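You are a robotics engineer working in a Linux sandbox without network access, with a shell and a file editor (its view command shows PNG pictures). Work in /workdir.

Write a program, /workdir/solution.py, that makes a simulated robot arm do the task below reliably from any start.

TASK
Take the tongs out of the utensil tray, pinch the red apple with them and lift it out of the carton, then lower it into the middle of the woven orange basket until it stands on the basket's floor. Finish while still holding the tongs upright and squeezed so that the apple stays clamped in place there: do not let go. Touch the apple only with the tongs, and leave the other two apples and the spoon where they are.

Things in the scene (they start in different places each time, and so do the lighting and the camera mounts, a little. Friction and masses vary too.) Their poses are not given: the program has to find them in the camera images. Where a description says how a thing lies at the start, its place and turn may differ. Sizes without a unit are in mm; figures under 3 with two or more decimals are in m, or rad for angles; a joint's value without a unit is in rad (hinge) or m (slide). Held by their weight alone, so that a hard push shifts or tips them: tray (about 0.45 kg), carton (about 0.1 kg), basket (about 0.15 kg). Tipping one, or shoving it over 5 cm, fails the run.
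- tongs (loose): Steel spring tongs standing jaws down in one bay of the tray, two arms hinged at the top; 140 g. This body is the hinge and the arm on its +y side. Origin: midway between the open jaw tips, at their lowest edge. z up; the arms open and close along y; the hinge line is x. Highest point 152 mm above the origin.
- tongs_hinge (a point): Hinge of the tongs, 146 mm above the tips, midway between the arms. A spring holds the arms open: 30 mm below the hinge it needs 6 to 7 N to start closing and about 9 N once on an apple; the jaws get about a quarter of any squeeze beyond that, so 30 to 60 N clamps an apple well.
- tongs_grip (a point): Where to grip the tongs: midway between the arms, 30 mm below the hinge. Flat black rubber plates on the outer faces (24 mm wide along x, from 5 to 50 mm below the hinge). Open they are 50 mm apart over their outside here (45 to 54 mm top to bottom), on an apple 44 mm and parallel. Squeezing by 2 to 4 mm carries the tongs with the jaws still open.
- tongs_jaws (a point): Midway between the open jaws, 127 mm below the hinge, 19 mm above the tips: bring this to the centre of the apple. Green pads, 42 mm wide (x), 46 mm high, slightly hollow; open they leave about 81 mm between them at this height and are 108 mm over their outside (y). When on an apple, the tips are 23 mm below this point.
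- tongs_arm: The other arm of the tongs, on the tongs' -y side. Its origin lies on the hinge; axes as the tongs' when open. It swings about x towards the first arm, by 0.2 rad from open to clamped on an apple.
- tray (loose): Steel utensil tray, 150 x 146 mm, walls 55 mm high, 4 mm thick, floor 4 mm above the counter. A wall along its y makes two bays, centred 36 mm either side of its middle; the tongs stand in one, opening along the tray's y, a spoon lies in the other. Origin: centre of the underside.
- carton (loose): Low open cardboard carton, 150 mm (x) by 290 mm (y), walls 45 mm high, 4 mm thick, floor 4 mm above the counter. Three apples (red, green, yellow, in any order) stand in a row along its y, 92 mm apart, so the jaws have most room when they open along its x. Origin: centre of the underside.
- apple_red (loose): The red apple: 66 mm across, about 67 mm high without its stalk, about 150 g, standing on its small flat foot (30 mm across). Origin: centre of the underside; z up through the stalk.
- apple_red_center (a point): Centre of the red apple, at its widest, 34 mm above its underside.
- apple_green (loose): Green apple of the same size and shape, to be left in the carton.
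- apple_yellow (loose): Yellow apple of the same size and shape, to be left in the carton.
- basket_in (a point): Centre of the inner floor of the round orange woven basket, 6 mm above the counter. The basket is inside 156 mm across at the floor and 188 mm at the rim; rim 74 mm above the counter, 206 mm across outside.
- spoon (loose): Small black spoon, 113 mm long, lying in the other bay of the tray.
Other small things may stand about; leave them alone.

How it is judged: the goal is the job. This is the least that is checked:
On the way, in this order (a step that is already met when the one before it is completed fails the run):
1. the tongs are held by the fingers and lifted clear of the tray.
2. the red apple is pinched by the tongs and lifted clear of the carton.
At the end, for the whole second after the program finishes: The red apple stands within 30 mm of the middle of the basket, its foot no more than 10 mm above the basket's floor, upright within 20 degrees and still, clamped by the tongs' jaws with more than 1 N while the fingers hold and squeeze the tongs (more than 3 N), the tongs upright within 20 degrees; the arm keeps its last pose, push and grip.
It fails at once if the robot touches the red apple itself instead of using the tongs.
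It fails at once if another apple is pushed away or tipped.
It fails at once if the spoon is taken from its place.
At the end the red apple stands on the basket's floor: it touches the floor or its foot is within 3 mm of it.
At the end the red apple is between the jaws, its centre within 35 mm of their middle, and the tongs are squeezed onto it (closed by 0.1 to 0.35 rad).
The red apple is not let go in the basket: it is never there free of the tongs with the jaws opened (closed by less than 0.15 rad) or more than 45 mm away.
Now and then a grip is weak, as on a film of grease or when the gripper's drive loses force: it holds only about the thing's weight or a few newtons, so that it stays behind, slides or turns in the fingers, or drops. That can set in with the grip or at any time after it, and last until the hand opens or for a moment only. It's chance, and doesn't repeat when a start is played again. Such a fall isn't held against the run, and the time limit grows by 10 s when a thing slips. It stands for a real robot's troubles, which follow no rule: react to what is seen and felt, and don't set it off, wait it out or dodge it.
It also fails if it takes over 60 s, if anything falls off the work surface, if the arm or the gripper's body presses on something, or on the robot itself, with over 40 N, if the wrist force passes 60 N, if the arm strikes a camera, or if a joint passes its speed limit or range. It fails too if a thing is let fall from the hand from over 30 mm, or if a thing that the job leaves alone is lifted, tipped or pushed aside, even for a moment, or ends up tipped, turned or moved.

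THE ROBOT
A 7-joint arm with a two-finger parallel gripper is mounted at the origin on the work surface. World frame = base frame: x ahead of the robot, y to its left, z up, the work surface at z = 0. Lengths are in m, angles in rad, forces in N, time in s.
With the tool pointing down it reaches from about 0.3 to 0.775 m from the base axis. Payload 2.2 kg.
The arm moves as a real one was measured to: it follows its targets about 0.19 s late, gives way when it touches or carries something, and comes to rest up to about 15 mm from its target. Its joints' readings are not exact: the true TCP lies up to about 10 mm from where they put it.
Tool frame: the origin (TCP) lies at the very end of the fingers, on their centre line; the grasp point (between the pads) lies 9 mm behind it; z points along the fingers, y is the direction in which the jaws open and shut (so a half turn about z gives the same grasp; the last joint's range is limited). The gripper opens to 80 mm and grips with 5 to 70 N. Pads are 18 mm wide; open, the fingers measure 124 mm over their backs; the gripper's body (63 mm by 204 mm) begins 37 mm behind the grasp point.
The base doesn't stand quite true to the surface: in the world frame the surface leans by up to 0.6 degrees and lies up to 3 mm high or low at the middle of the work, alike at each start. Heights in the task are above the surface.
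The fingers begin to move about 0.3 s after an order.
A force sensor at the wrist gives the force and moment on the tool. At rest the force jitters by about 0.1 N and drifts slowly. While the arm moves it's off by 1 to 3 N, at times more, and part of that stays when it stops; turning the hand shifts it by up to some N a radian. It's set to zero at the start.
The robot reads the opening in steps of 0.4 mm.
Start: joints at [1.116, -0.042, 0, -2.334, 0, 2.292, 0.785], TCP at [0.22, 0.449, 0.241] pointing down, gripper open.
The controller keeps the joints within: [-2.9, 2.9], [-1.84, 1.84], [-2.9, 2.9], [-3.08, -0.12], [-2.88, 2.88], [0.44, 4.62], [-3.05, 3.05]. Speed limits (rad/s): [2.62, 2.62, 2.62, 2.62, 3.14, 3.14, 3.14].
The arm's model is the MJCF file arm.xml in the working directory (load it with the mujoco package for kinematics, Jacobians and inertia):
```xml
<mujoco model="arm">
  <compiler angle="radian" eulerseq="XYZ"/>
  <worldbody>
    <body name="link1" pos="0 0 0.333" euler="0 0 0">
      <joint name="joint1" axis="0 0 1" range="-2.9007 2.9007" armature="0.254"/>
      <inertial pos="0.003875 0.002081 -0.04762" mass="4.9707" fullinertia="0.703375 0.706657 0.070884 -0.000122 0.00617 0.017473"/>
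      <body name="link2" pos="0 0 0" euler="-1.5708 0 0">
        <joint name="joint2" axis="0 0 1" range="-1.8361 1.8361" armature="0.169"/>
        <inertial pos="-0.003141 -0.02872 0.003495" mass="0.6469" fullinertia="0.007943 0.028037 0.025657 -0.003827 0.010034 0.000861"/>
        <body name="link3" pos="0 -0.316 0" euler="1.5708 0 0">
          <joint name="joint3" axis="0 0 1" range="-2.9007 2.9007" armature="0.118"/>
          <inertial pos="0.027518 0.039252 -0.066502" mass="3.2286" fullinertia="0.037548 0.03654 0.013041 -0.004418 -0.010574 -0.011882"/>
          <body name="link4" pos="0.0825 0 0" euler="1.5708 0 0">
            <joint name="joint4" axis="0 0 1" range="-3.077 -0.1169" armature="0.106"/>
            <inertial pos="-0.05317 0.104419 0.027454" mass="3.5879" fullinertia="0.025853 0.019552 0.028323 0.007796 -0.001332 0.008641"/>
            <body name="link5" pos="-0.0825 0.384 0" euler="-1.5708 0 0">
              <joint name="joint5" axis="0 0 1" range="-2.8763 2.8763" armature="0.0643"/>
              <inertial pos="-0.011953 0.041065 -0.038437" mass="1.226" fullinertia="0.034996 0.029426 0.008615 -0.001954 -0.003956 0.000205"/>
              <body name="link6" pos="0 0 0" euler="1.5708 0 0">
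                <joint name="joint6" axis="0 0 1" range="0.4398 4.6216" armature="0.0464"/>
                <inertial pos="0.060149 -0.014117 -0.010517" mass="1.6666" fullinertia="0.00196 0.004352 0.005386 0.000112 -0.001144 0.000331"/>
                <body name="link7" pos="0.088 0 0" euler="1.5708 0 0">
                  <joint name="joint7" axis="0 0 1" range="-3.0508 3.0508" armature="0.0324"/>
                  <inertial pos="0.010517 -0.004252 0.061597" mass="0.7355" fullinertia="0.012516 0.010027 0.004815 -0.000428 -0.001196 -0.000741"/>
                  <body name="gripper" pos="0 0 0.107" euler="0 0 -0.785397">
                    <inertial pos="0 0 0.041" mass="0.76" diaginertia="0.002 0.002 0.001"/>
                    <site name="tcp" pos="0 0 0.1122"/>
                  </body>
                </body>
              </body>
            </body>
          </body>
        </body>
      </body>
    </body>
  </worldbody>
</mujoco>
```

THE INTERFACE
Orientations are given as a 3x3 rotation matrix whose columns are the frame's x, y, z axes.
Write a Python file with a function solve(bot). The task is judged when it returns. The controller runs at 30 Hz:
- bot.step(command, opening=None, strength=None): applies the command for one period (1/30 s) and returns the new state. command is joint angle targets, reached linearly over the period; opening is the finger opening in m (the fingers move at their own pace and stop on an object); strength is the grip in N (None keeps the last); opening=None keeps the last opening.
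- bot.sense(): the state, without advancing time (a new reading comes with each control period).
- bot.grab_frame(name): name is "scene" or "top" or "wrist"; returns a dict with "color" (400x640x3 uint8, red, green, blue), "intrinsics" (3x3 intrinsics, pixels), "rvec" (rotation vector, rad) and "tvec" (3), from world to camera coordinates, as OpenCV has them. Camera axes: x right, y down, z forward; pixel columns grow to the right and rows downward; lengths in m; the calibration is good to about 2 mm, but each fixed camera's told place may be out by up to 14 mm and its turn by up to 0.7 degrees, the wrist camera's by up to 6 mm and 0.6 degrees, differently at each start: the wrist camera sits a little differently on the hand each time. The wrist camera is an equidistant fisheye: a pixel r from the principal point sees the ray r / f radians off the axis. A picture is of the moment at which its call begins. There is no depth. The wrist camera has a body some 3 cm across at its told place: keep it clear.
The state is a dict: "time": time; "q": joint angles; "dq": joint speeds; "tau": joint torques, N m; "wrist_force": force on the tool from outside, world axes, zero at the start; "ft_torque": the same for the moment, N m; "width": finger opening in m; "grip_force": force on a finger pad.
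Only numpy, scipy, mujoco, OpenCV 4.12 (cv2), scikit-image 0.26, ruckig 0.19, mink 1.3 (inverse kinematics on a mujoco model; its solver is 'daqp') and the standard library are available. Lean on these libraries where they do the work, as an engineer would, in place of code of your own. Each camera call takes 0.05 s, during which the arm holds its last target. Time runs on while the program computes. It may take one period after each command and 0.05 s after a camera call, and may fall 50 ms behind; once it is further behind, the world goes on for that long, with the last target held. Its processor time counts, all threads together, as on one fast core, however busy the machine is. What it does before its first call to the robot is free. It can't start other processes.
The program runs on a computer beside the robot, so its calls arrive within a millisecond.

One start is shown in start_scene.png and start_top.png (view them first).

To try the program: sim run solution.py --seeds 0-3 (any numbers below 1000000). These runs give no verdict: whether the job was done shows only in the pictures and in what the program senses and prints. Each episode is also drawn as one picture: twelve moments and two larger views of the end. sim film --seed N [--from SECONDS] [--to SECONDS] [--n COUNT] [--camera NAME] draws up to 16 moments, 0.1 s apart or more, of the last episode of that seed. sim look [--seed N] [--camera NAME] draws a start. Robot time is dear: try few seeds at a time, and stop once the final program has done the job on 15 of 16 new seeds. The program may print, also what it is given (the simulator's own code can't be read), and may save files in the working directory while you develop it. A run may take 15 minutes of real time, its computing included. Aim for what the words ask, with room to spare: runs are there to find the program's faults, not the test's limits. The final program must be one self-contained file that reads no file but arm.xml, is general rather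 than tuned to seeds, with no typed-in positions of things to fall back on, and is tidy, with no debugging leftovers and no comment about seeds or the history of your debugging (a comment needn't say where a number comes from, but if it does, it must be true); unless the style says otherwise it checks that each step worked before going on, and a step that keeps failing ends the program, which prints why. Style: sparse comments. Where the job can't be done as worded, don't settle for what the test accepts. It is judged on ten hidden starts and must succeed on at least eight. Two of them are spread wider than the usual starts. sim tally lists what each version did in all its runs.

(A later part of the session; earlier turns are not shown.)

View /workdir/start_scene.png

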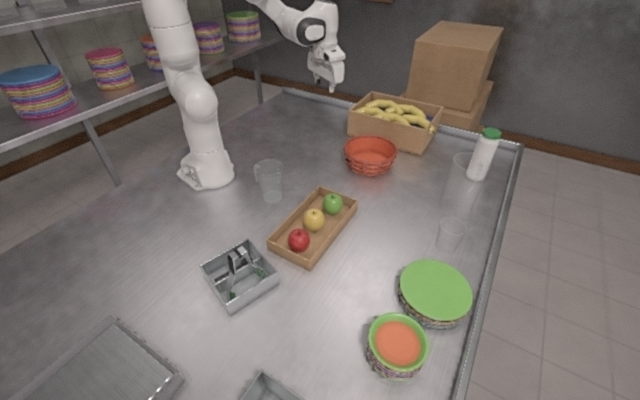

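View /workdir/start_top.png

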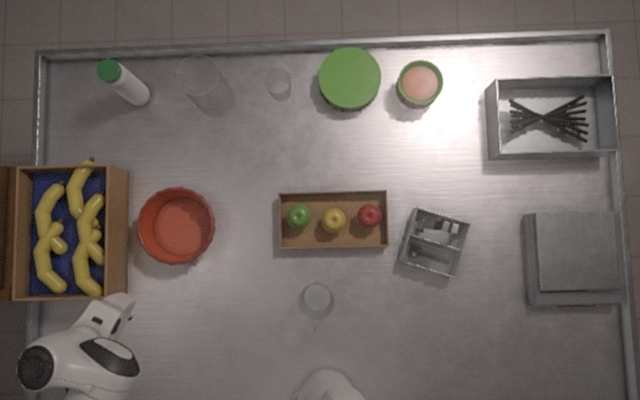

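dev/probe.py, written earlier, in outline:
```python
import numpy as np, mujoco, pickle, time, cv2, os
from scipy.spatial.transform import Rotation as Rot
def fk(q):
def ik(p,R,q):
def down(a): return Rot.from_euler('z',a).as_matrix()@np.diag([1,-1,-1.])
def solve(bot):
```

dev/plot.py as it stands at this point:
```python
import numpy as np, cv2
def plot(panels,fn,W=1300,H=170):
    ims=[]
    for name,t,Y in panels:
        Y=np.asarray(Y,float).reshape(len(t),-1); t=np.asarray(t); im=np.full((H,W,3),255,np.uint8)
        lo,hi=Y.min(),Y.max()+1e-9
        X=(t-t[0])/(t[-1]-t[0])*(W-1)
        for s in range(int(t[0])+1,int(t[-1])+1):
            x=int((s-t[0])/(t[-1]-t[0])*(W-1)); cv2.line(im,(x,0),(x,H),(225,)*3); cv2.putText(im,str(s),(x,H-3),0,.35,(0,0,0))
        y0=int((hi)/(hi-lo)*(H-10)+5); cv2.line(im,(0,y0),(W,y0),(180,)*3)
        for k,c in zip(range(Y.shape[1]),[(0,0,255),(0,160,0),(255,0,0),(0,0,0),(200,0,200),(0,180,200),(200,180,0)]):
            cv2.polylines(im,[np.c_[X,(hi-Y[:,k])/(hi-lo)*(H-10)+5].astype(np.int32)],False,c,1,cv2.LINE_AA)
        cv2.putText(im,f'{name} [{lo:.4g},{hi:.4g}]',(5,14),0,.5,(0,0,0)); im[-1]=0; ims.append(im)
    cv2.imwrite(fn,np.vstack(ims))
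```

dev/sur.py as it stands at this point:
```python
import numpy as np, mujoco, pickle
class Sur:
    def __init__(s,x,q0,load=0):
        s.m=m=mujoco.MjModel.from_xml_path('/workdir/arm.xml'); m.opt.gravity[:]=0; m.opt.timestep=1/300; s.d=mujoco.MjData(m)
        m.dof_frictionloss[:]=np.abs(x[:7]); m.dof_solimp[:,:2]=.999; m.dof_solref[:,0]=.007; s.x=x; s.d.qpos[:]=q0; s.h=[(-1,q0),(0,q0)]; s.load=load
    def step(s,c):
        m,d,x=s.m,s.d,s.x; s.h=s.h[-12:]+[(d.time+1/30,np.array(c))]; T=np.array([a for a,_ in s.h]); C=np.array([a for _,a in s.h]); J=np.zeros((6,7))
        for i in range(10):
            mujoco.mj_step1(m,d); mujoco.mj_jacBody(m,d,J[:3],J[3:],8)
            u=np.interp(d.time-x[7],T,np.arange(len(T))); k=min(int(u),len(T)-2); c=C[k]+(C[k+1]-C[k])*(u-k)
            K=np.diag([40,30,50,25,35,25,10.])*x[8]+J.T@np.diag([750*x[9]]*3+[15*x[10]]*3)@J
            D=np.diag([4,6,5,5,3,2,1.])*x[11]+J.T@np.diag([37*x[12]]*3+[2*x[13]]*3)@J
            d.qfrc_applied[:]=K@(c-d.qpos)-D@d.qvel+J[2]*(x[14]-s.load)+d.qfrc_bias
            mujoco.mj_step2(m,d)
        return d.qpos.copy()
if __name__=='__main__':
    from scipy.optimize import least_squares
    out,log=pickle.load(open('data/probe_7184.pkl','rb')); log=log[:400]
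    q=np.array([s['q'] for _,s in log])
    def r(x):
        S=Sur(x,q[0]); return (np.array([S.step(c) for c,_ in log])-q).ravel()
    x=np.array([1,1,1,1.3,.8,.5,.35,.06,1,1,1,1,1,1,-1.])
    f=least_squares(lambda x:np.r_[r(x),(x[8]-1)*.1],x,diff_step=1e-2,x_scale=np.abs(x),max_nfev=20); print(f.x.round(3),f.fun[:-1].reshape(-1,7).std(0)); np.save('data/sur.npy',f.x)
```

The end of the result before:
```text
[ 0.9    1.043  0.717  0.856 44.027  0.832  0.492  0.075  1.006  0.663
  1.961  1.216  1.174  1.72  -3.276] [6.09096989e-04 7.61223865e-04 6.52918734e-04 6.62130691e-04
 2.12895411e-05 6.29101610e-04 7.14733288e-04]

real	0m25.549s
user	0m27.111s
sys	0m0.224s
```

```bash
cd /workdir; cat > dev/tune.py <<'E'
import sys; sys.path.insert(0,'dev')
from sur import *; from probe import *; from plot import plot
x=np.load('data/sur.npy'); x[4]=.8
def run(ff,ki,kp,eps,lag=5.7,load=0,pl=False):
    q=np.array([1.116,-.042,0,-2.334,0,2.292,.785]); S=Sur(x,q,load); p,R=fk(q); yaw=1.116; qm=q.copy(); z=np.zeros(7); I=np.zeros(7); H=[q]*10; res=[]; E=[]
    fr=np.array([.9,1.0,.7,.85,.7,.8,.48])
    for tp,ty,T in [((.42,-.25,.3),0,2.5),((.47,-.27,.19),.3,1.2),((.473,-.272,.19),.32,.4),((.473,-.272,.115),.32,1.3),((.473,-.272,.25),.32,1.3),((.58,0,.25),-1.4,2),((.576,0.002,.22),-1.4,.6),((.576,0.002,.125),-1.4,1.5)]:
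        tp=np.array(tp); n=int(T*30)
        for i in range(n+15):
            u=min(1,(i+1)/n); u=u**3*(10-15*u+6*u*u)
            qn=ik(p+(tp-p)*u,down(yaw+(ty-yaw)*u),q); z=np.clip(z+(qn-q)/eps,-1,1); v=np.abs(qn-q).max()*30; q=qn; H.append(q)
            J=np.zeros((6,7)); mujoco.mj_jacBody(m,d,J[:3],J[3:],8)
            K=np.diag([40,30,50,25,35,25,10.])+J.T@np.diag([500]*3+[30]*3)@J
            k=int(lag); qd=H[-1-k]*(1-lag+k)+H[-2-k]*(lag-k); e=qd-qm
            I+=ki/30*e/(1+(np.abs(H[-1]-H[-8]).max()*30/7/.3)**2)
            qm=S.step(q+np.linalg.solve(K,ff*fr*z+J[2]*3)+I+kp*e)
            a,Ra=fk(qm); b,Rb=fk(qd); E.append(np.r_[(a+Ra[:,2]*.1-b-Rb[:,2]*.1),a-b,Rot.from_matrix(Ra@Rb.T).as_rotvec()]*1000)
        p,yaw=tp,ty; res.append([np.linalg.norm(E[-1][3:6]),np.linalg.norm(E[-1][6:]),np.abs(np.array(E[-n-15:])[:,:2]).max()])
    if pl: E=np.array(E); t=np.arange(len(E))/30; plot([('jaw',t,E[:,:3]),('tcp',t,E[:,3:6]),('rot',t,E[:,6:])],'m0.png',H=300)
    return np.array(res).T.round(1)
np.set_printoptions(linewidth=200,suppress=True)
for a in [(0,0,0,.002),(1,0,0,.002),(0,3,.5,.002),(1,2,0,.002),(1,2,.5,.002),(.9,3,1,.002),(.9,3,.5,.001),(.8,3,.7,.004)]:
    r=run(*a,load=2); print(a,*r)
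E
python dev/tune.py
```

```text
(0, 0, 0, 0.002) [5.5 6.4 6.8 3.1 6.2 5.4 3.4 3.5] [12.  18.  15.7 20.7 15.6 16.6 20.2 19.7] [13.9 12.1  7.6  7.7  4.4  5.7  4.2  4.9]
(1, 0, 0, 0.002) [4.6 4.8 3.7 5.3 2.1 3.9 5.5 5. ] [10.7  2.7  2.1  4.1  2.7  3.7  5.1  4.1] [12.4  5.1  1.1  3.   2.7  5.3  1.5  3.1]
(0, 3, 0.5, 0.002) [0.4 4.3 0.7 0.7 1.3 0.6 3.2 1.3] [1.4 6.4 1.1 3.3 2.1 2.6 3.6 0.6] [13.5  5.4  3.5  3.   5.6  6.7  2.4  3.7]
(1, 2, 0, 0.002) [4.8 4.7 0.4 2.1 5.9 2.9 2.5 3.2] [ 4.7  7.7  5.   5.3  1.9 12.1  8.4  0.6] [14.3  6.   4.6  3.5  5.2  4.8  1.9  1.1]
(1, 2, 0.5, 0.002) [1.9 4.2 0.9 1.8 3.6 2.2 3.8 1.6] [2.6 2.  1.4 1.9 0.3 5.7 2.2 1.9] [11.6  3.5  3.5  3.7  4.4  6.   1.4  1.3]
(0.9, 3, 1, 0.002) [1.7 3.8 1.  1.4 2.  1.5 1.2 1.8] [1.6 4.1 1.5 1.1 1.  6.6 8.3 1.3] [13.7  3.7  3.7  3.   2.7  8.1  1.9  3.2]
(0.9, 3, 0.5, 0.001) [1.9 4.3 1.1 1.7 3.  2.8 3.2 2. ] [3.2 5.3 1.4 1.3 1.4 6.7 2.5 1.9] [11.7  3.9  3.7  2.3  4.2  5.2  2.5  1.2]
(0.8, 3, 0.7, 0.004) [1.2 4.  0.7 1.4 2.7 1.7 1.7 1.9] [3.2 1.6 3.2 1.3 1.3 8.  5.6 0.8] [12.4  3.5  3.4  4.5  4.2  7.8  1.6  2.2]
```

```bash
cd /workdir; sed -i 's/v=np.abs(qn-q).max()\*30;/v=(qn-q)*30;/; s/ff\*fr\*z+J\[2\]\*3)/ff*fr*z+J[2]*4+(np.diag([4,6,5,5,3,2,1.])*1.2+J.T@np.diag([43]*3+[3.4]*3)@J)@v*.9)/; s/lag=5.7/lag=2.6/; s/for a in \[.*\]:/for a in [(1,0,0,.002),(1,2,0,.002),(1,2,.5,.002),(.9,3,1,.002),(.9,3,.5,.001),(.8,3,.7,.004),(.9,2,.7,.001),(.9,3,.7,.0005,2),(.9,3,.7,.001,3.3)]:/' dev/tune.py; echo "run(.9,3,.7,.001,load=2,pl=True)" >> dev/tune.py; python dev/tune.py
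```

View /workdir/m0.png

```text
(1, 0, 0, 0.002) [5.6 6.9 4.  4.9 2.8 3.6 6.2 4.5] [8.3 2.2 1.4 3.  0.3 2.3 3.6 3. ] [10.4  4.   2.7  1.3  1.4  4.6  2.4  1.6]
(1, 2, 0, 0.002) [3.5 5.1 1.8 1.9 4.7 5.8 4.3 4.3] [ 2.9 10.1  9.7 10.  15.5 12.   5.1  2.2] [13.4  7.9  5.1  4.4  3.4  6.2  4.2  3.5]
(1, 2, 0.5, 0.002) [2.5 3.7 0.9 1.5 3.4 3.3 2.6 2.1] [ 2.1  5.3  4.4  3.9  6.2  9.9 10.2  1.6] [12.8  5.   3.6  3.7  1.7  4.4  3.2  2.1]
(0.9, 3, 1, 0.002) [2.2 2.1 2.  1.6 2.6 2.4 0.6 1.3] [ 1.1  4.3  3.6  2.5  4.6 11.3  5.8  0.5] [15.   4.1  2.3  2.3  2.   7.8  5.2  3.2]
(0.9, 3, 0.5, 0.001) [1.5 4.1 2.4 1.8 2.7 3.7 1.  2.2] [ 1.7  8.8  5.6  3.6  9.1  8.5 10.   0.8] [13.2  4.6  4.5  2.6  2.8  5.3  4.7  2.7]
(0.8, 3, 0.7, 0.004) [2.  3.6 1.2 1.1 1.9 2.1 2.  1.9] [ 2.5  4.3  2.7  2.1  5.6 12.4 12.2  1. ] [13.8  3.7  3.7  4.2  1.7  5.5  4.   4.1]
(0.9, 2, 0.7, 0.001) [2.  3.  0.7 2.  2.9 2.3 2.  2. ] [ 2.1  3.3  2.   1.7  3.   8.6 12.3  2.2] [13.4  3.9  2.7  2.9  1.4  5.1  2.8  3.5]
(0.9, 3, 0.7, 0.0005, 2) [2.  3.8 1.5 2.  2.8 3.2 1.8 1.7] [ 2.1  9.3  3.7  2.7  8.  10.6 11.9  1.1] [12.5  4.6  4.   3.1  2.5  5.8  4.4  3.9]
(0.9, 3, 0.7, 0.001, 3.3) [0.9 2.7 0.9 1.  1.6 2.5 1.7 1.1] [1.2 2.3 1.6 0.9 3.1 4.6 9.6 1.9] [19.   3.6  2.7  2.6  1.7  8.3  3.5  4. ]
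```

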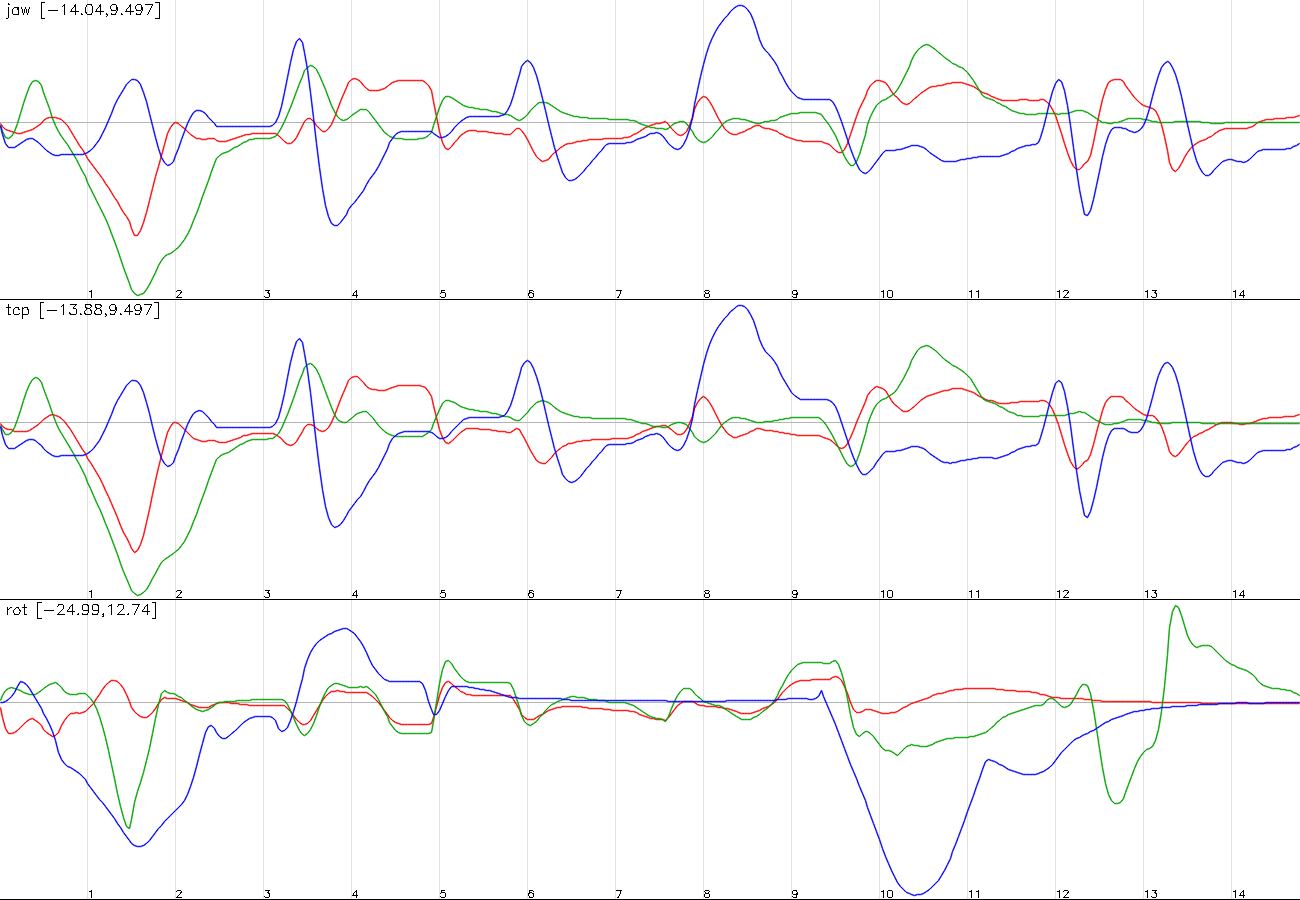

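```bash
cd /workdir; sed -i 's/v=(qn-q)\*30;/v=(qn-q)*30; acc=(qn-2*H[-1]+H[-2])*900; mujoco.mj_crb(m,d); Ma=np.zeros(7); mujoco.mj_mulM(m,d,Ma,acc);/; s/@v\*.9)/@v*.95+Ma)/; s/for a in \[.*\]:/for a in [(.9,2,.7,.001,l) for l in (2.4,2.8,3.2)]+[(1,1.5,.7,.001,2.8),(1,2,1,.001,2.8)]:/' dev/tune.py; python dev/tune.py
cat > dev/vis.py <<'E'
import numpy as np, cv2
from scipy.spatial.transform import Rotation as Rot
class View:
    def __init__(s,f,fish):
        s.rgb=f['color']; s.K=np.array(f['intrinsics']); s.R=cv2.Rodrigues(np.array(f['rvec'],float))[0]; s.c=-s.R.T@np.array(f['tvec']); s.fish=fish
    def project(s,P):
        X=(P-s.c)@s.R.T
        if s.fish:
            r=np.hypot(X[...,0],X[...,1])+1e-9; k=np.arctan2(r,X[...,2])/r
        else: k=1/X[...,2]
        return X[...,:2]*k[...,None]*s.K[0,0]+s.K[:2,2]
    def ray(s,uv):
        a=(np.asarray(uv,float)-s.K[:2,2])/s.K[0,0]; r=np.linalg.norm(a,axis=-1,keepdims=True)+1e-9
        th=r if s.fish else np.arctan(r)
        return np.concatenate([a/r*np.sin(th),np.cos(th)],-1)@s.R
    def at(s,uv,z):
        d=s.ray(uv); return s.c+d*((z-s.c[2])/d[...,2:])
E
python - <<'E'
import sys,pickle; sys.path.insert(0,'dev'); from vis import *; from probe import fk
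np.set_printoptions(precision=1,suppress=True)
a=pickle.load(open('data/probe_7184.pkl','rb'))[0]
v=View(a[6],1); u=View(a[7],1)
def P(x,y,ox,oy): return np.array([(x+.5)/4-.5+ox,(y+.5)/4-.5+oy])
A=np.array([v.at(P(*p,310,10),.154) for p in [(302,155),(255,292),(533,247),(487,380),(400,182),(445,198),(340,338),(390,352)]])*1000
B=np.array([u.at(P(p[0]-640,p[1],150,10),.154) for p in [(820,112),(922,182),(695,305),(797,387)]])*1000
for X in A,B: print(X, np.linalg.norm(X[0]-X[1]),np.linalg.norm(X[0]-X[2]))
print(np.linalg.norm(A[4]-A[6]),np.linalg.norm(A[4]-A[5]))
b=pickle.load(open('data/probe_7459.pkl','rb'))[0]
# fingers in tool frame on plane x=+9
for f,pts in [(a[6],[(778-640,1082-960,340),(875-640,1078-960,340),(790-640,1187-960,340),(895-640,1183-960,340),(917-640,1075-960,340),(945-640,1182-960,340),(445,1052-960,70),(358,1042-960,70),(372,1140-960,70),(303,1130-960,70),(318,1034-960,70),(257,1125-960,70)]),(b[6],[(782-640,1540-1440,340),(875-640,1535-1440,340),(800-640,1645-1440,340),(903-640,1642-1440,340),(930-640,1528-1440,340),(970-640,1635-1440,340),(418,1513-1440,70),(330,1502-1440,70),(343,1605-1440,70),(270,1595-1440,70),(290,1497-1440,70),(222,1588-1440,70)])]:
    v=View(f,1); p,R=fk(f['s']['q']); c=R.T@(v.c-p)
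    for x,y,ox in pts:
        d=R.T@v.ray(P(x,y,ox,275)); print((c+d*(.009-c[0])/d[0])*1000,end='')
    print()
E
```

```text
(0.9, 2, 0.7, 0.001, 2.4) [1.8 1.5 0.4 1.1 1.6 0.3 2.7 0.8] [2.6 3.5 1.1 1.  0.8 4.9 1.3 0.9] [9.7 2.1 1.  0.4 0.7 3.  0.9 0.6]
(0.9, 2, 0.7, 0.001, 2.8) [1.1 1.1 0.6 0.7 0.8 0.6 2.4 0.3] [1.4 2.3 1.1 0.6 0.6 0.9 1.3 0.2] [12.9  1.8  0.9  0.6  0.7  4.5  0.7  0.6]
(0.9, 2, 0.7, 0.001, 3.2) [0.5 0.5 0.7 0.3 0.2 0.7 1.5 0.2] [0.5 0.8 1.2 0.5 0.6 0.4 1.2 0.2] [16.2  2.3  0.9  0.6  0.7  6.2  0.8  0.6]
(1, 1.5, 0.7, 0.001, 2.8) [1.  1.  0.6 0.6 0.9 0.8 2.4 0.3] [2.1 2.4 1.3 0.8 0.3 3.1 0.4 0.2] [13.   1.8  0.8  0.7  0.4  4.5  0.9  0.5]
(1, 2, 1, 0.001, 2.8) [1.2 1.  0.4 0.5 1.1 0.6 2.4 0.4] [2.9 2.6 2.5 1.1 0.7 2.3 1.1 1.3] [14.   2.   1.   0.9  0.7  6.4  1.2  1. ]
[[ 544.9 -304.5  154. ]
 [ 524.2 -298.3  154. ]
 [ 534.3 -340.4  154. ]
 [ 513.3 -334.4  154. ]
 [ 542.  -319.2  154. ]
 [ 540.3 -326.1  154. ]
 [ 518.1 -311.1  154. ]
 [ 516.5 -318.8  154. ]] 21.611510752719983 37.377865508570906
[[ 536.7 -333.   154. ]
 [ 517.  -327.   154. ]
 [ 548.1 -298.8  154. ]
 [ 526.8 -291.3  154. ]] 20.549538824106104 36.046765136632175
25.284671523376993 7.169239711189596
[  9.   38.6 -10.2][  9.   47.4 -10.3][  9.   37.9 -23.1][  9.   46.6 -23.4][  9.   51.3 -10.2][  9.   50.7 -23.7][  9.  -32.8  -9.7][  9.  -42.6  -9.7][  9.  -35.1 -22.6][  9.  -42.5 -22.7][  9.  -47.6  -9.3][  9.  -47.6 -23. ]
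[ 9.  39.4 -7.3][ 9.  48.  -7.1][  9.   39.1 -20.7][  9.   47.7 -21. ][ 9.  53.4 -6.6][  9.   53.6 -20.8][  9.  -36.8  -7.4][  9.  -47.2  -7.2][  9.  -38.8 -21.2][  9.  -46.9 -21.4][  9.  -52.2  -7.2][  9.  -52.5 -21.6]
```

```bash
cd /workdir; cat >> dev/vis.py <<'E'
def edge_field(rgb,blur):
    g=np.log(cv2.cvtColor(rgb,cv2.COLOR_RGB2GRAY).astype(np.float32)+25)
    g=cv2.GaussianBlur(g,(0,0),.7); gx=cv2.Scharr(g,-1,1,0)/32; gy=cv2.Scharr(g,-1,0,1)/32
    m=np.hypot(gx,gy); w=1/((m+.012)*(m+.05))
    return cv2.GaussianBlur(np.dstack([(gx*gx-gy*gy)*w,2*gx*gy*w]),(0,0),blur)
def sample(img,uv):
    u=uv.reshape(-1,uv.shape[-2],2).astype(np.float32)
    return cv2.remap(img,u,None,cv2.INTER_LINEAR).reshape(uv.shape[:-1]+img.shape[2:])
def outline(segs,step=.002,n=None):
    P=[];T=[]
    for a,b in np.array(segs,float)/1000:
        L=np.linalg.norm(b-a); k=n or max(2,round(L/step)); u=(np.arange(k)+.5)/k
        P.append(a+u[:,None]*(b-a)); T.append(np.tile((b-a)/L,(k,1)))
    P=np.vstack(P); return np.stack([P,P+np.vstack(T)*.001])
def escore(v,F,E):
    uv=v.project(E); t=uv[...,1,:,:]-uv[...,0,:,:]; f=sample(F,uv[...,0,:,:])
    return ((f[...,0]*(t[...,1]**2-t[...,0]**2)-f[...,1]*2*t[...,0]*t[...,1])/((t*t).sum(-1)+1e-9))
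def draw(v,P,box,k=4):
    x,y,w,h=box; x=int(np.clip(x,0,640-w)); y=int(np.clip(y,0,400-h)); im=cv2.resize(v.rgb[y:y+h,x:x+w,::-1],None,fx=k,fy=k,interpolation=cv2.INTER_CUBIC); im=(255*(im/255.)**.7).astype('uint8')
    for u in v.project(P): cv2.circle(im,tuple(np.round((u-[x,y]+.5)*k-.5).astype(int).tolist()),1,(0,0,255),-1)
    return im
E
cat > dev/fing.py <<'E'
import sys,pickle; sys.path.insert(0,'dev'); from vis import *; from probe import fk
from scipy.optimize import minimize
np.set_printoptions(precision=2,suppress=True)
D=[pickle.load(open(f'data/probe_{n}.pkl','rb'))[0] for n in (7184,7459)]
def model(p,w):
    y0,y1,y2,L,y3,z3,dy=p; S=[]
    for s in (1,-1):
        e=[[(9,y0,0),(9,y2,0)],[(9,y1,0),(9,y1+dy,-L)],[(9,y2,0),(9,y2+dy,-L)],[(9,y0,-L),(9,y2,-L)],[(-9,y0,-L),(-9,y1,-L)],[(9,y2+dy,-L),(10,y3,-z3)],[(9,y1+dy,-L),(-9,y1+dy,-L)]]
        if s>0: e+=[[(9,y0,0),(9,y0,-L)],[(9,y0,-L),(-9,y0,-L)]]
        S+=list((np.array(e,float)+[0,w/2,0])*[1,s,1])
    return outline(S,n=8)
V=[]
for k,a in enumerate(D):
    for i in (2,4,6,9,10):
        v=View(a[i],1); p,R=fk(a[i]['s']['q']); v.c=R.T@(v.c-p); v.R=v.R@R; V.append((k,v,a[i]['s']['width']*1000,[edge_field(v.rgb,b) for b in (2,.7)]))
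# scale from manual points
x=np.r_[0,9,14,15,22,36,0, -8,0,-8,-4,0,-6.]
def cost(x,l): return -np.mean([escore(v,F[l],model(x[:7],w)-x[7+3*k:10+3*k]/1000*[-1,1,1]).mean() for k,v,w,F in V])
g=np.stack(np.meshgrid(*[np.arange(-14,14.1,1)]*3),-1).reshape(-1,3)
for kk in (0,1):
    s=sum(escore(v,F[0],model(x[:7],w)-g[:,None,None]/1000*[-1,1,1]).mean(-1) for k,v,w,F in V if k==kk); x[7+3*kk:10+3*kk]=g[s.argmax()]; print(g[s.argmax()],s.max())
for l in (0,1):
    r=minimize(cost,x,args=(l,),method='Powell',options=dict(direc=np.eye(13)*.3,xtol=.01)); x=r.x; print(x,r.fun)
im=[draw(v,(model(x[:7],w)-x[7+3*k:10+3*k]/1000*[-1,1,1])[0],(80,280,400,120)) for k,v,w,F in [V[2],V[4],V[7],V[8]]]
cv2.imwrite('m0.png',np.vstack(im))
E
python dev/fing.py
```

View /workdir/m0.png

```text
[-7.  0.  1.] 1.3153035531842254
[-2.  0.  4.] 1.3007632266008362
[ 0.43  9.47 14.54 14.15 18.58 32.38 -0.01 -7.9   0.23  1.26 -2.47  0.46
  4.18] -0.28695028054550664
[ 0.17  9.4  14.57 14.09 18.17 32.32 -0.12 -7.5   0.03  1.56 -2.07  0.22
  4.54] -0.4301675123301048
```

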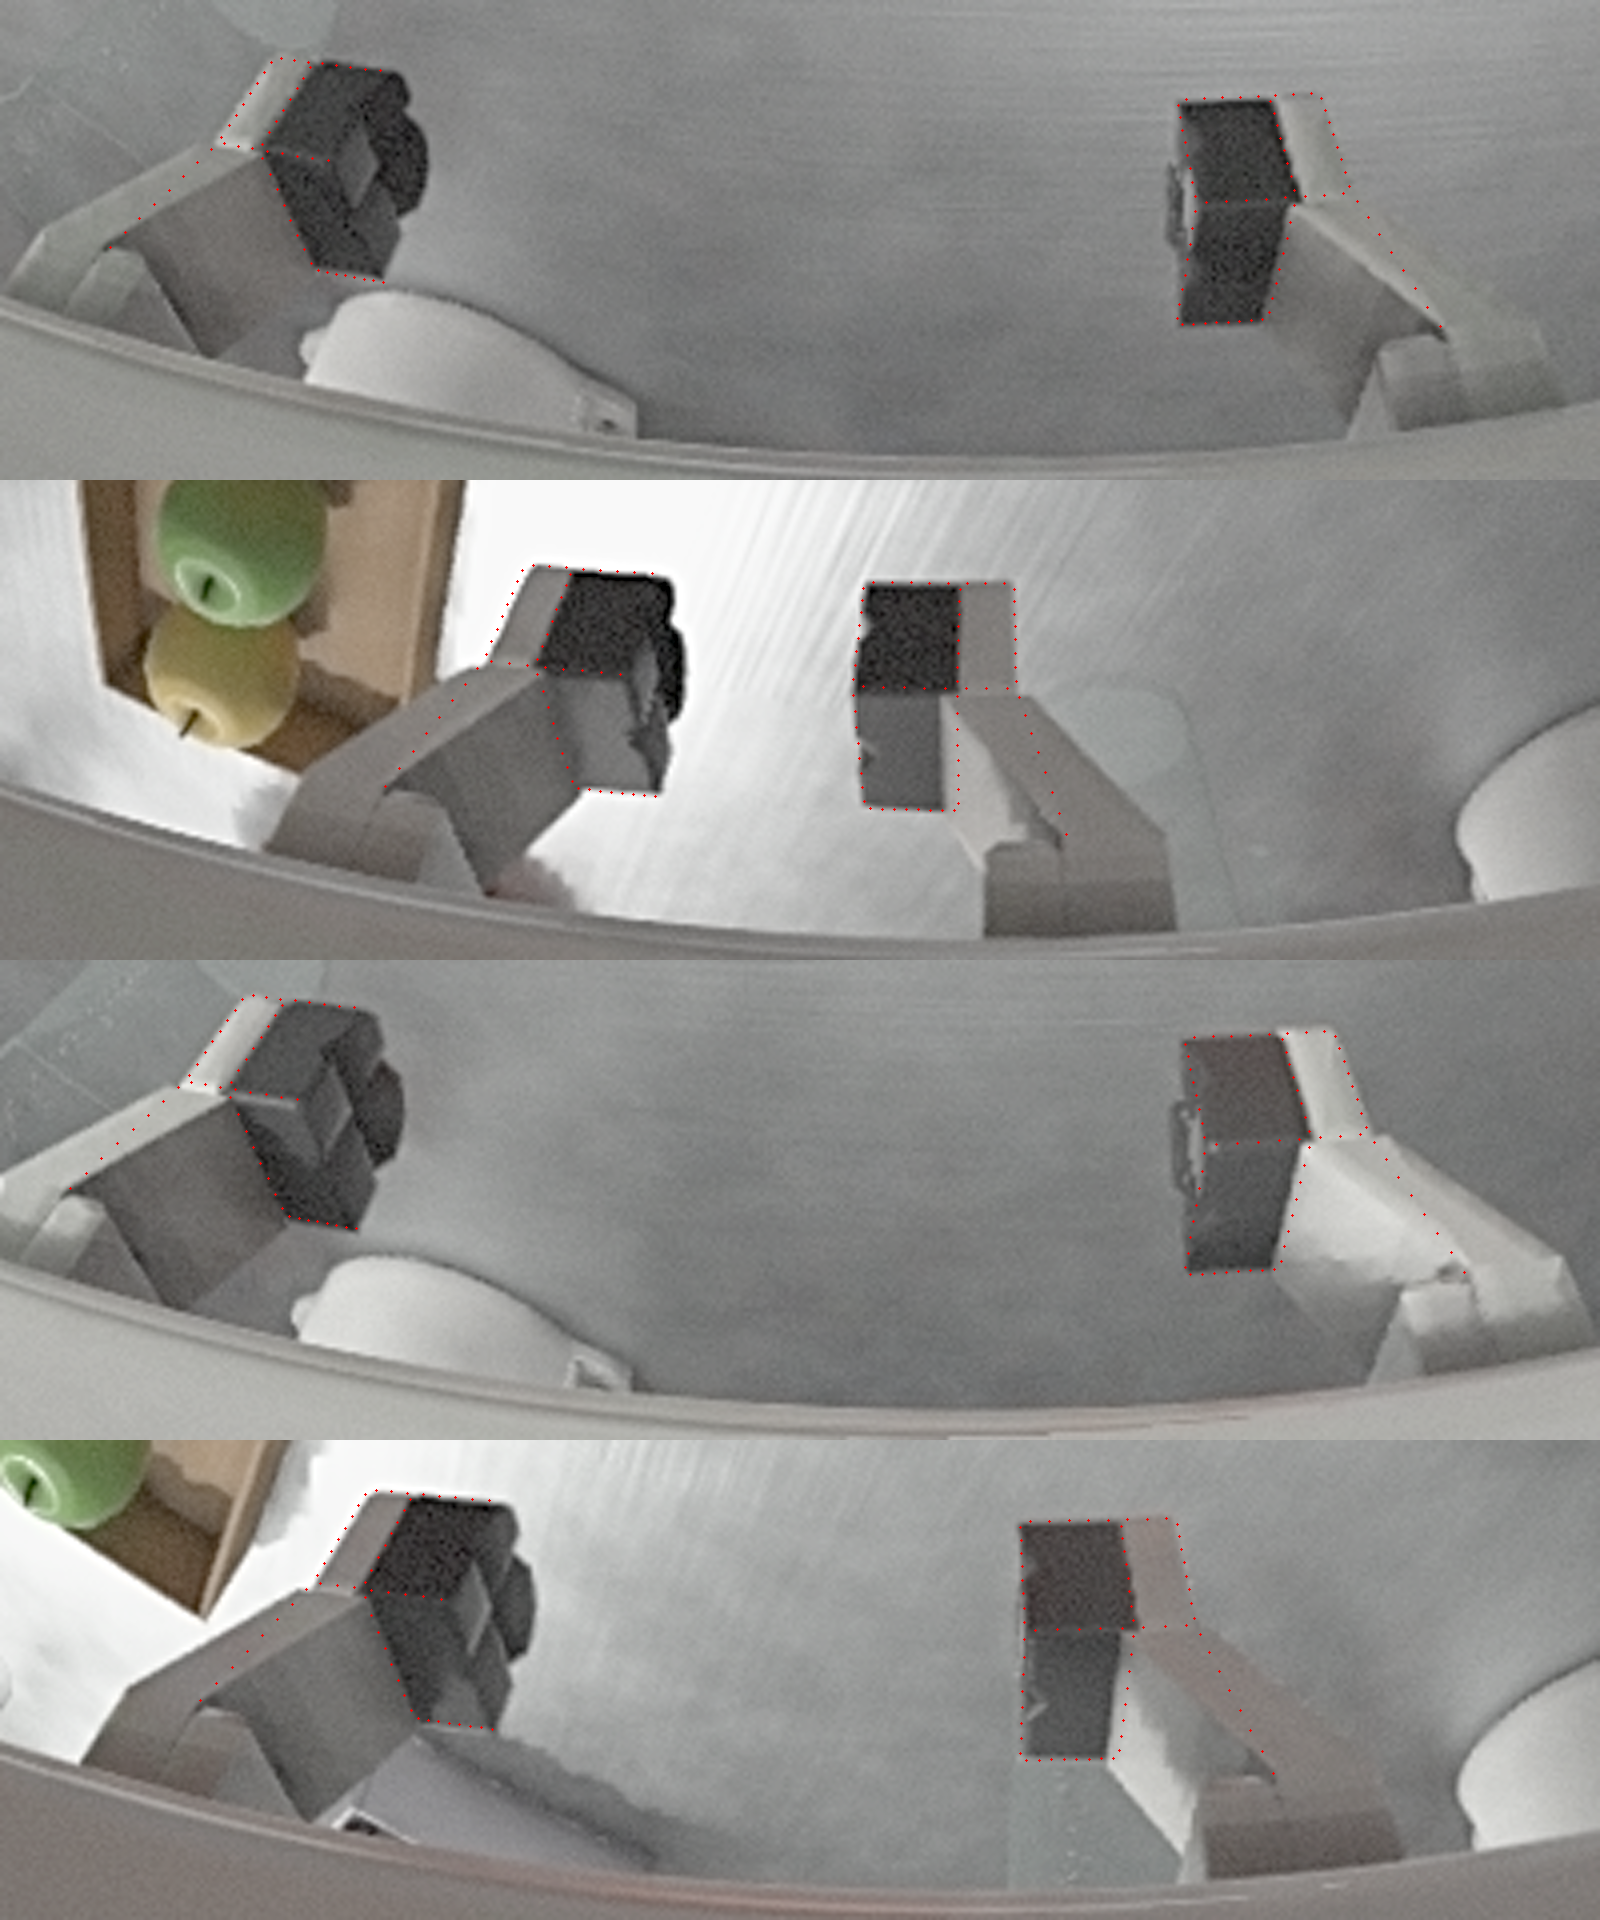

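```bash
cd /workdir; cat > dev/top.py <<'E'
import sys,pickle,time; sys.path.insert(0,'dev'); from vis import *
a=pickle.load(open('data/probe_7459.pkl','rb'))[0]
def hsvstats():
    pass
def plan_view(v,lo,hi,z,res):
    xs=np.arange(lo[0],hi[0],res); ys=np.arange(lo[1],hi[1],res); X,Y=np.meshgrid(xs,ys)
    P=np.dstack([X,Y,np.full_like(X,z)]); return cv2.remap(v.rgb,v.project(P).astype(np.float32),None,cv2.INTER_LINEAR,borderMode=cv2.BORDER_REPLICATE),P
TRAY=[[(x,-71,55),(x,71,55)] for x in (-73,0,73)]+[[(-73,y,55),(73,y,55)] for y in (-71,71)]
def find_tray(v):
    res=.003; im,P=plan_view(v,(.15,-.65),(.9,.65),.055,res); F=edge_field(im,.8); best=[]
    for yaw in np.radians(np.arange(-90,90,4)):
        c,s=np.cos(yaw),np.sin(yaw); G=F[...,0]*np.cos(2*yaw)+F[...,1]*np.sin(2*yaw); h,w=G.shape
        M=cv2.getRotationMatrix2D((w/2,h/2),np.degrees(yaw),1); M[:,2]+=[(h-w)/2,0]
        G=cv2.warpAffine(G,M,(h,h)); A=np.maximum(cv2.blur(G,(1,45)),0); B=np.maximum(cv2.blur(-G,(45,1)),0)
        S=np.sqrt(A); T=np.sqrt(B)
        S=(np.roll(S,24,1)+S+np.roll(S,-24,1)+np.roll(T,24,0)+np.roll(T,-24,0))/5
        _,sc,_,loc=cv2.minMaxLoc(S); u=cv2.invertAffineTransform(M)@[*loc,1]
        best.append((sc,.15+u[0]*res,-.65+u[1]*res,yaw))
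    best.sort(reverse=True); b=best[0]; o=[x for x in best if np.hypot(x[1]-b[1],x[2]-b[2])>.05]; o2=[x for x in best if abs(np.sin(x[3]-b[3]))>.5]
    return b,o[0][0] if o else 0,o2[0][0]
ims=[]
for i in range(10,50):
    f=dict(a[0]); f['color']=cv2.imread(f'data/look/top_{i}.png')[...,::-1].copy(); v=View(f,0)
    t=time.process_time(); b,o,o2=find_tray(v); print(i,np.round(b,2),round(o,2),round(o2,2),round(time.process_time()-t,2))
    E=outline(TRAY,.008)[0]@Rot.from_euler('z',b[3]).as_matrix().T+[b[1],b[2],0]; u=v.project(E).mean(0)
    ims.append(draw(v,E,(u[0]-50,u[1]-50,100,100),2))
cv2.imwrite('m0.png',np.vstack([np.hstack(ims[i:i+8]) for i in range(0,40,8)]))
H=[]
for i in (12,19,26,13):
    im=cv2.imread(f'data/look/top_{i}.png'); h=cv2.cvtColor(cv2.GaussianBlur(im,(0,0),1),cv2.COLOR_BGR2HSV_FULL); hh=((h[...,0].astype(int)+20)%256*4).clip(0,255).astype('uint8')
    c=cv2.applyColorMap(hh,cv2.COLORMAP_JET); c[h[...,1]<60]=0; H.append(np.hstack([im,c,cv2.cvtColor(h[...,1],8)])[100:300])
cv2.imwrite('m1.png',np.vstack(H))
E
python dev/top.py
```

View /workdir/m0.png

View /workdir/m1.png

```text
10 [ 0.62  0.52 -0.35 -0.1 ] 0.51 0.52 0.32
11 [ 0.71  0.36 -0.3  -0.38] 0.47 0.56 0.34
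12 [ 0.71  0.58  0.32 -0.38] 0.55 0.56 0.44
13 [ 0.65  0.48  0.27 -0.24] 0.48 0.57 0.4
14 [0.68 0.54 0.26 0.52] 0.53 0.6 0.37
15 [ 0.7   0.47 -0.26  0.1 ] 0.49 0.6 0.38
16 [ 0.61  0.43  0.34 -0.31] 0.53 0.53 0.4
17 [ 0.6   0.45 -0.41 -0.1 ] 0.47 0.49 0.43
18 [ 0.62  0.49  0.4  -0.17] 0.47 0.52 0.44
19 [ 0.61  0.37  0.26 -0.31] 0.48 0.51 0.42
20 [0.6  0.36 0.42 0.03] 0.46 0.49 0.38
21 [ 0.66  0.47 -0.24 -0.59] 0.45 0.55 0.44
22 [0.72 0.51 0.36 0.1 ] 0.55 0.58 0.45
23 [ 0.68  0.4  -0.36 -0.45] 0.54 0.54 0.41
24 [ 0.72  0.56  0.28 -0.31] 0.5 0.62 0.39
25 [ 0.68  0.38 -0.42 -0.31] 0.48 0.53 0.42
26 [ 0.7   0.5  -0.4   0.03] 0.45 0.59 0.45
27 [ 0.69  0.57  0.29 -0.31] 0.5 0.53 0.46
28 [ 0.75  0.43 -0.33 -0.03] 0.52 0.59 0.43
29 [ 0.62  0.56 -0.28  0.03] 0.55 0.55 0.41
30 [ 0.72  0.38 -0.36 -0.17] 0.53 0.57 0.39
31 [0.57 0.49 0.28 0.03] 0.48 0.48 0.42
32 [ 0.69  0.57  0.3  -0.38] 0.55 0.58 0.38
33 [ 0.64  0.48  0.25 -0.1 ] 0.53 0.55 0.42
34 [ 0.68  0.39 -0.4  -0.1 ] 0.54 0.54 0.43
35 [0.63 0.51 0.31 0.59] 0.45 0.56 0.43
36 [ 0.68  0.5  -0.25  0.24] 0.48 0.54 0.39
37 [0.7  0.41 0.27 0.38] 0.52 0.57 0.42
38 [ 0.67  0.36 -0.28  0.45] 0.48 0.56 0.42
39 [ 0.7   0.43  0.29 -0.59] 0.52 0.58 0.36
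40 [ 0.68  0.52  0.34 -0.03] 0.5 0.58 0.41
41 [ 0.64  0.47 -0.36  0.45] 0.47 0.54 0.4
42 [ 0.66  0.47 -0.33 -0.1 ] 0.43 0.53 0.44
43 [ 0.57  0.51 -0.32  0.59] 0.48 0.48 0.37
44 [ 0.66  0.41 -0.42  0.52] 0.53 0.55 0.4
45 [ 0.7   0.53 -0.36  0.03] 0.49 0.61 0.42
46 [ 0.66  0.49 -0.26  0.38] 0.5 0.55 0.45
47 [ 0.68  0.4  -0.31 -0.1 ] 0.49 0.56 0.48
48 [ 0.66  0.38 -0.44 -0.1 ] 0.55 0.55 0.38
49 [ 0.66  0.37 -0.28  0.45] 0.5 0.54 0.4
```

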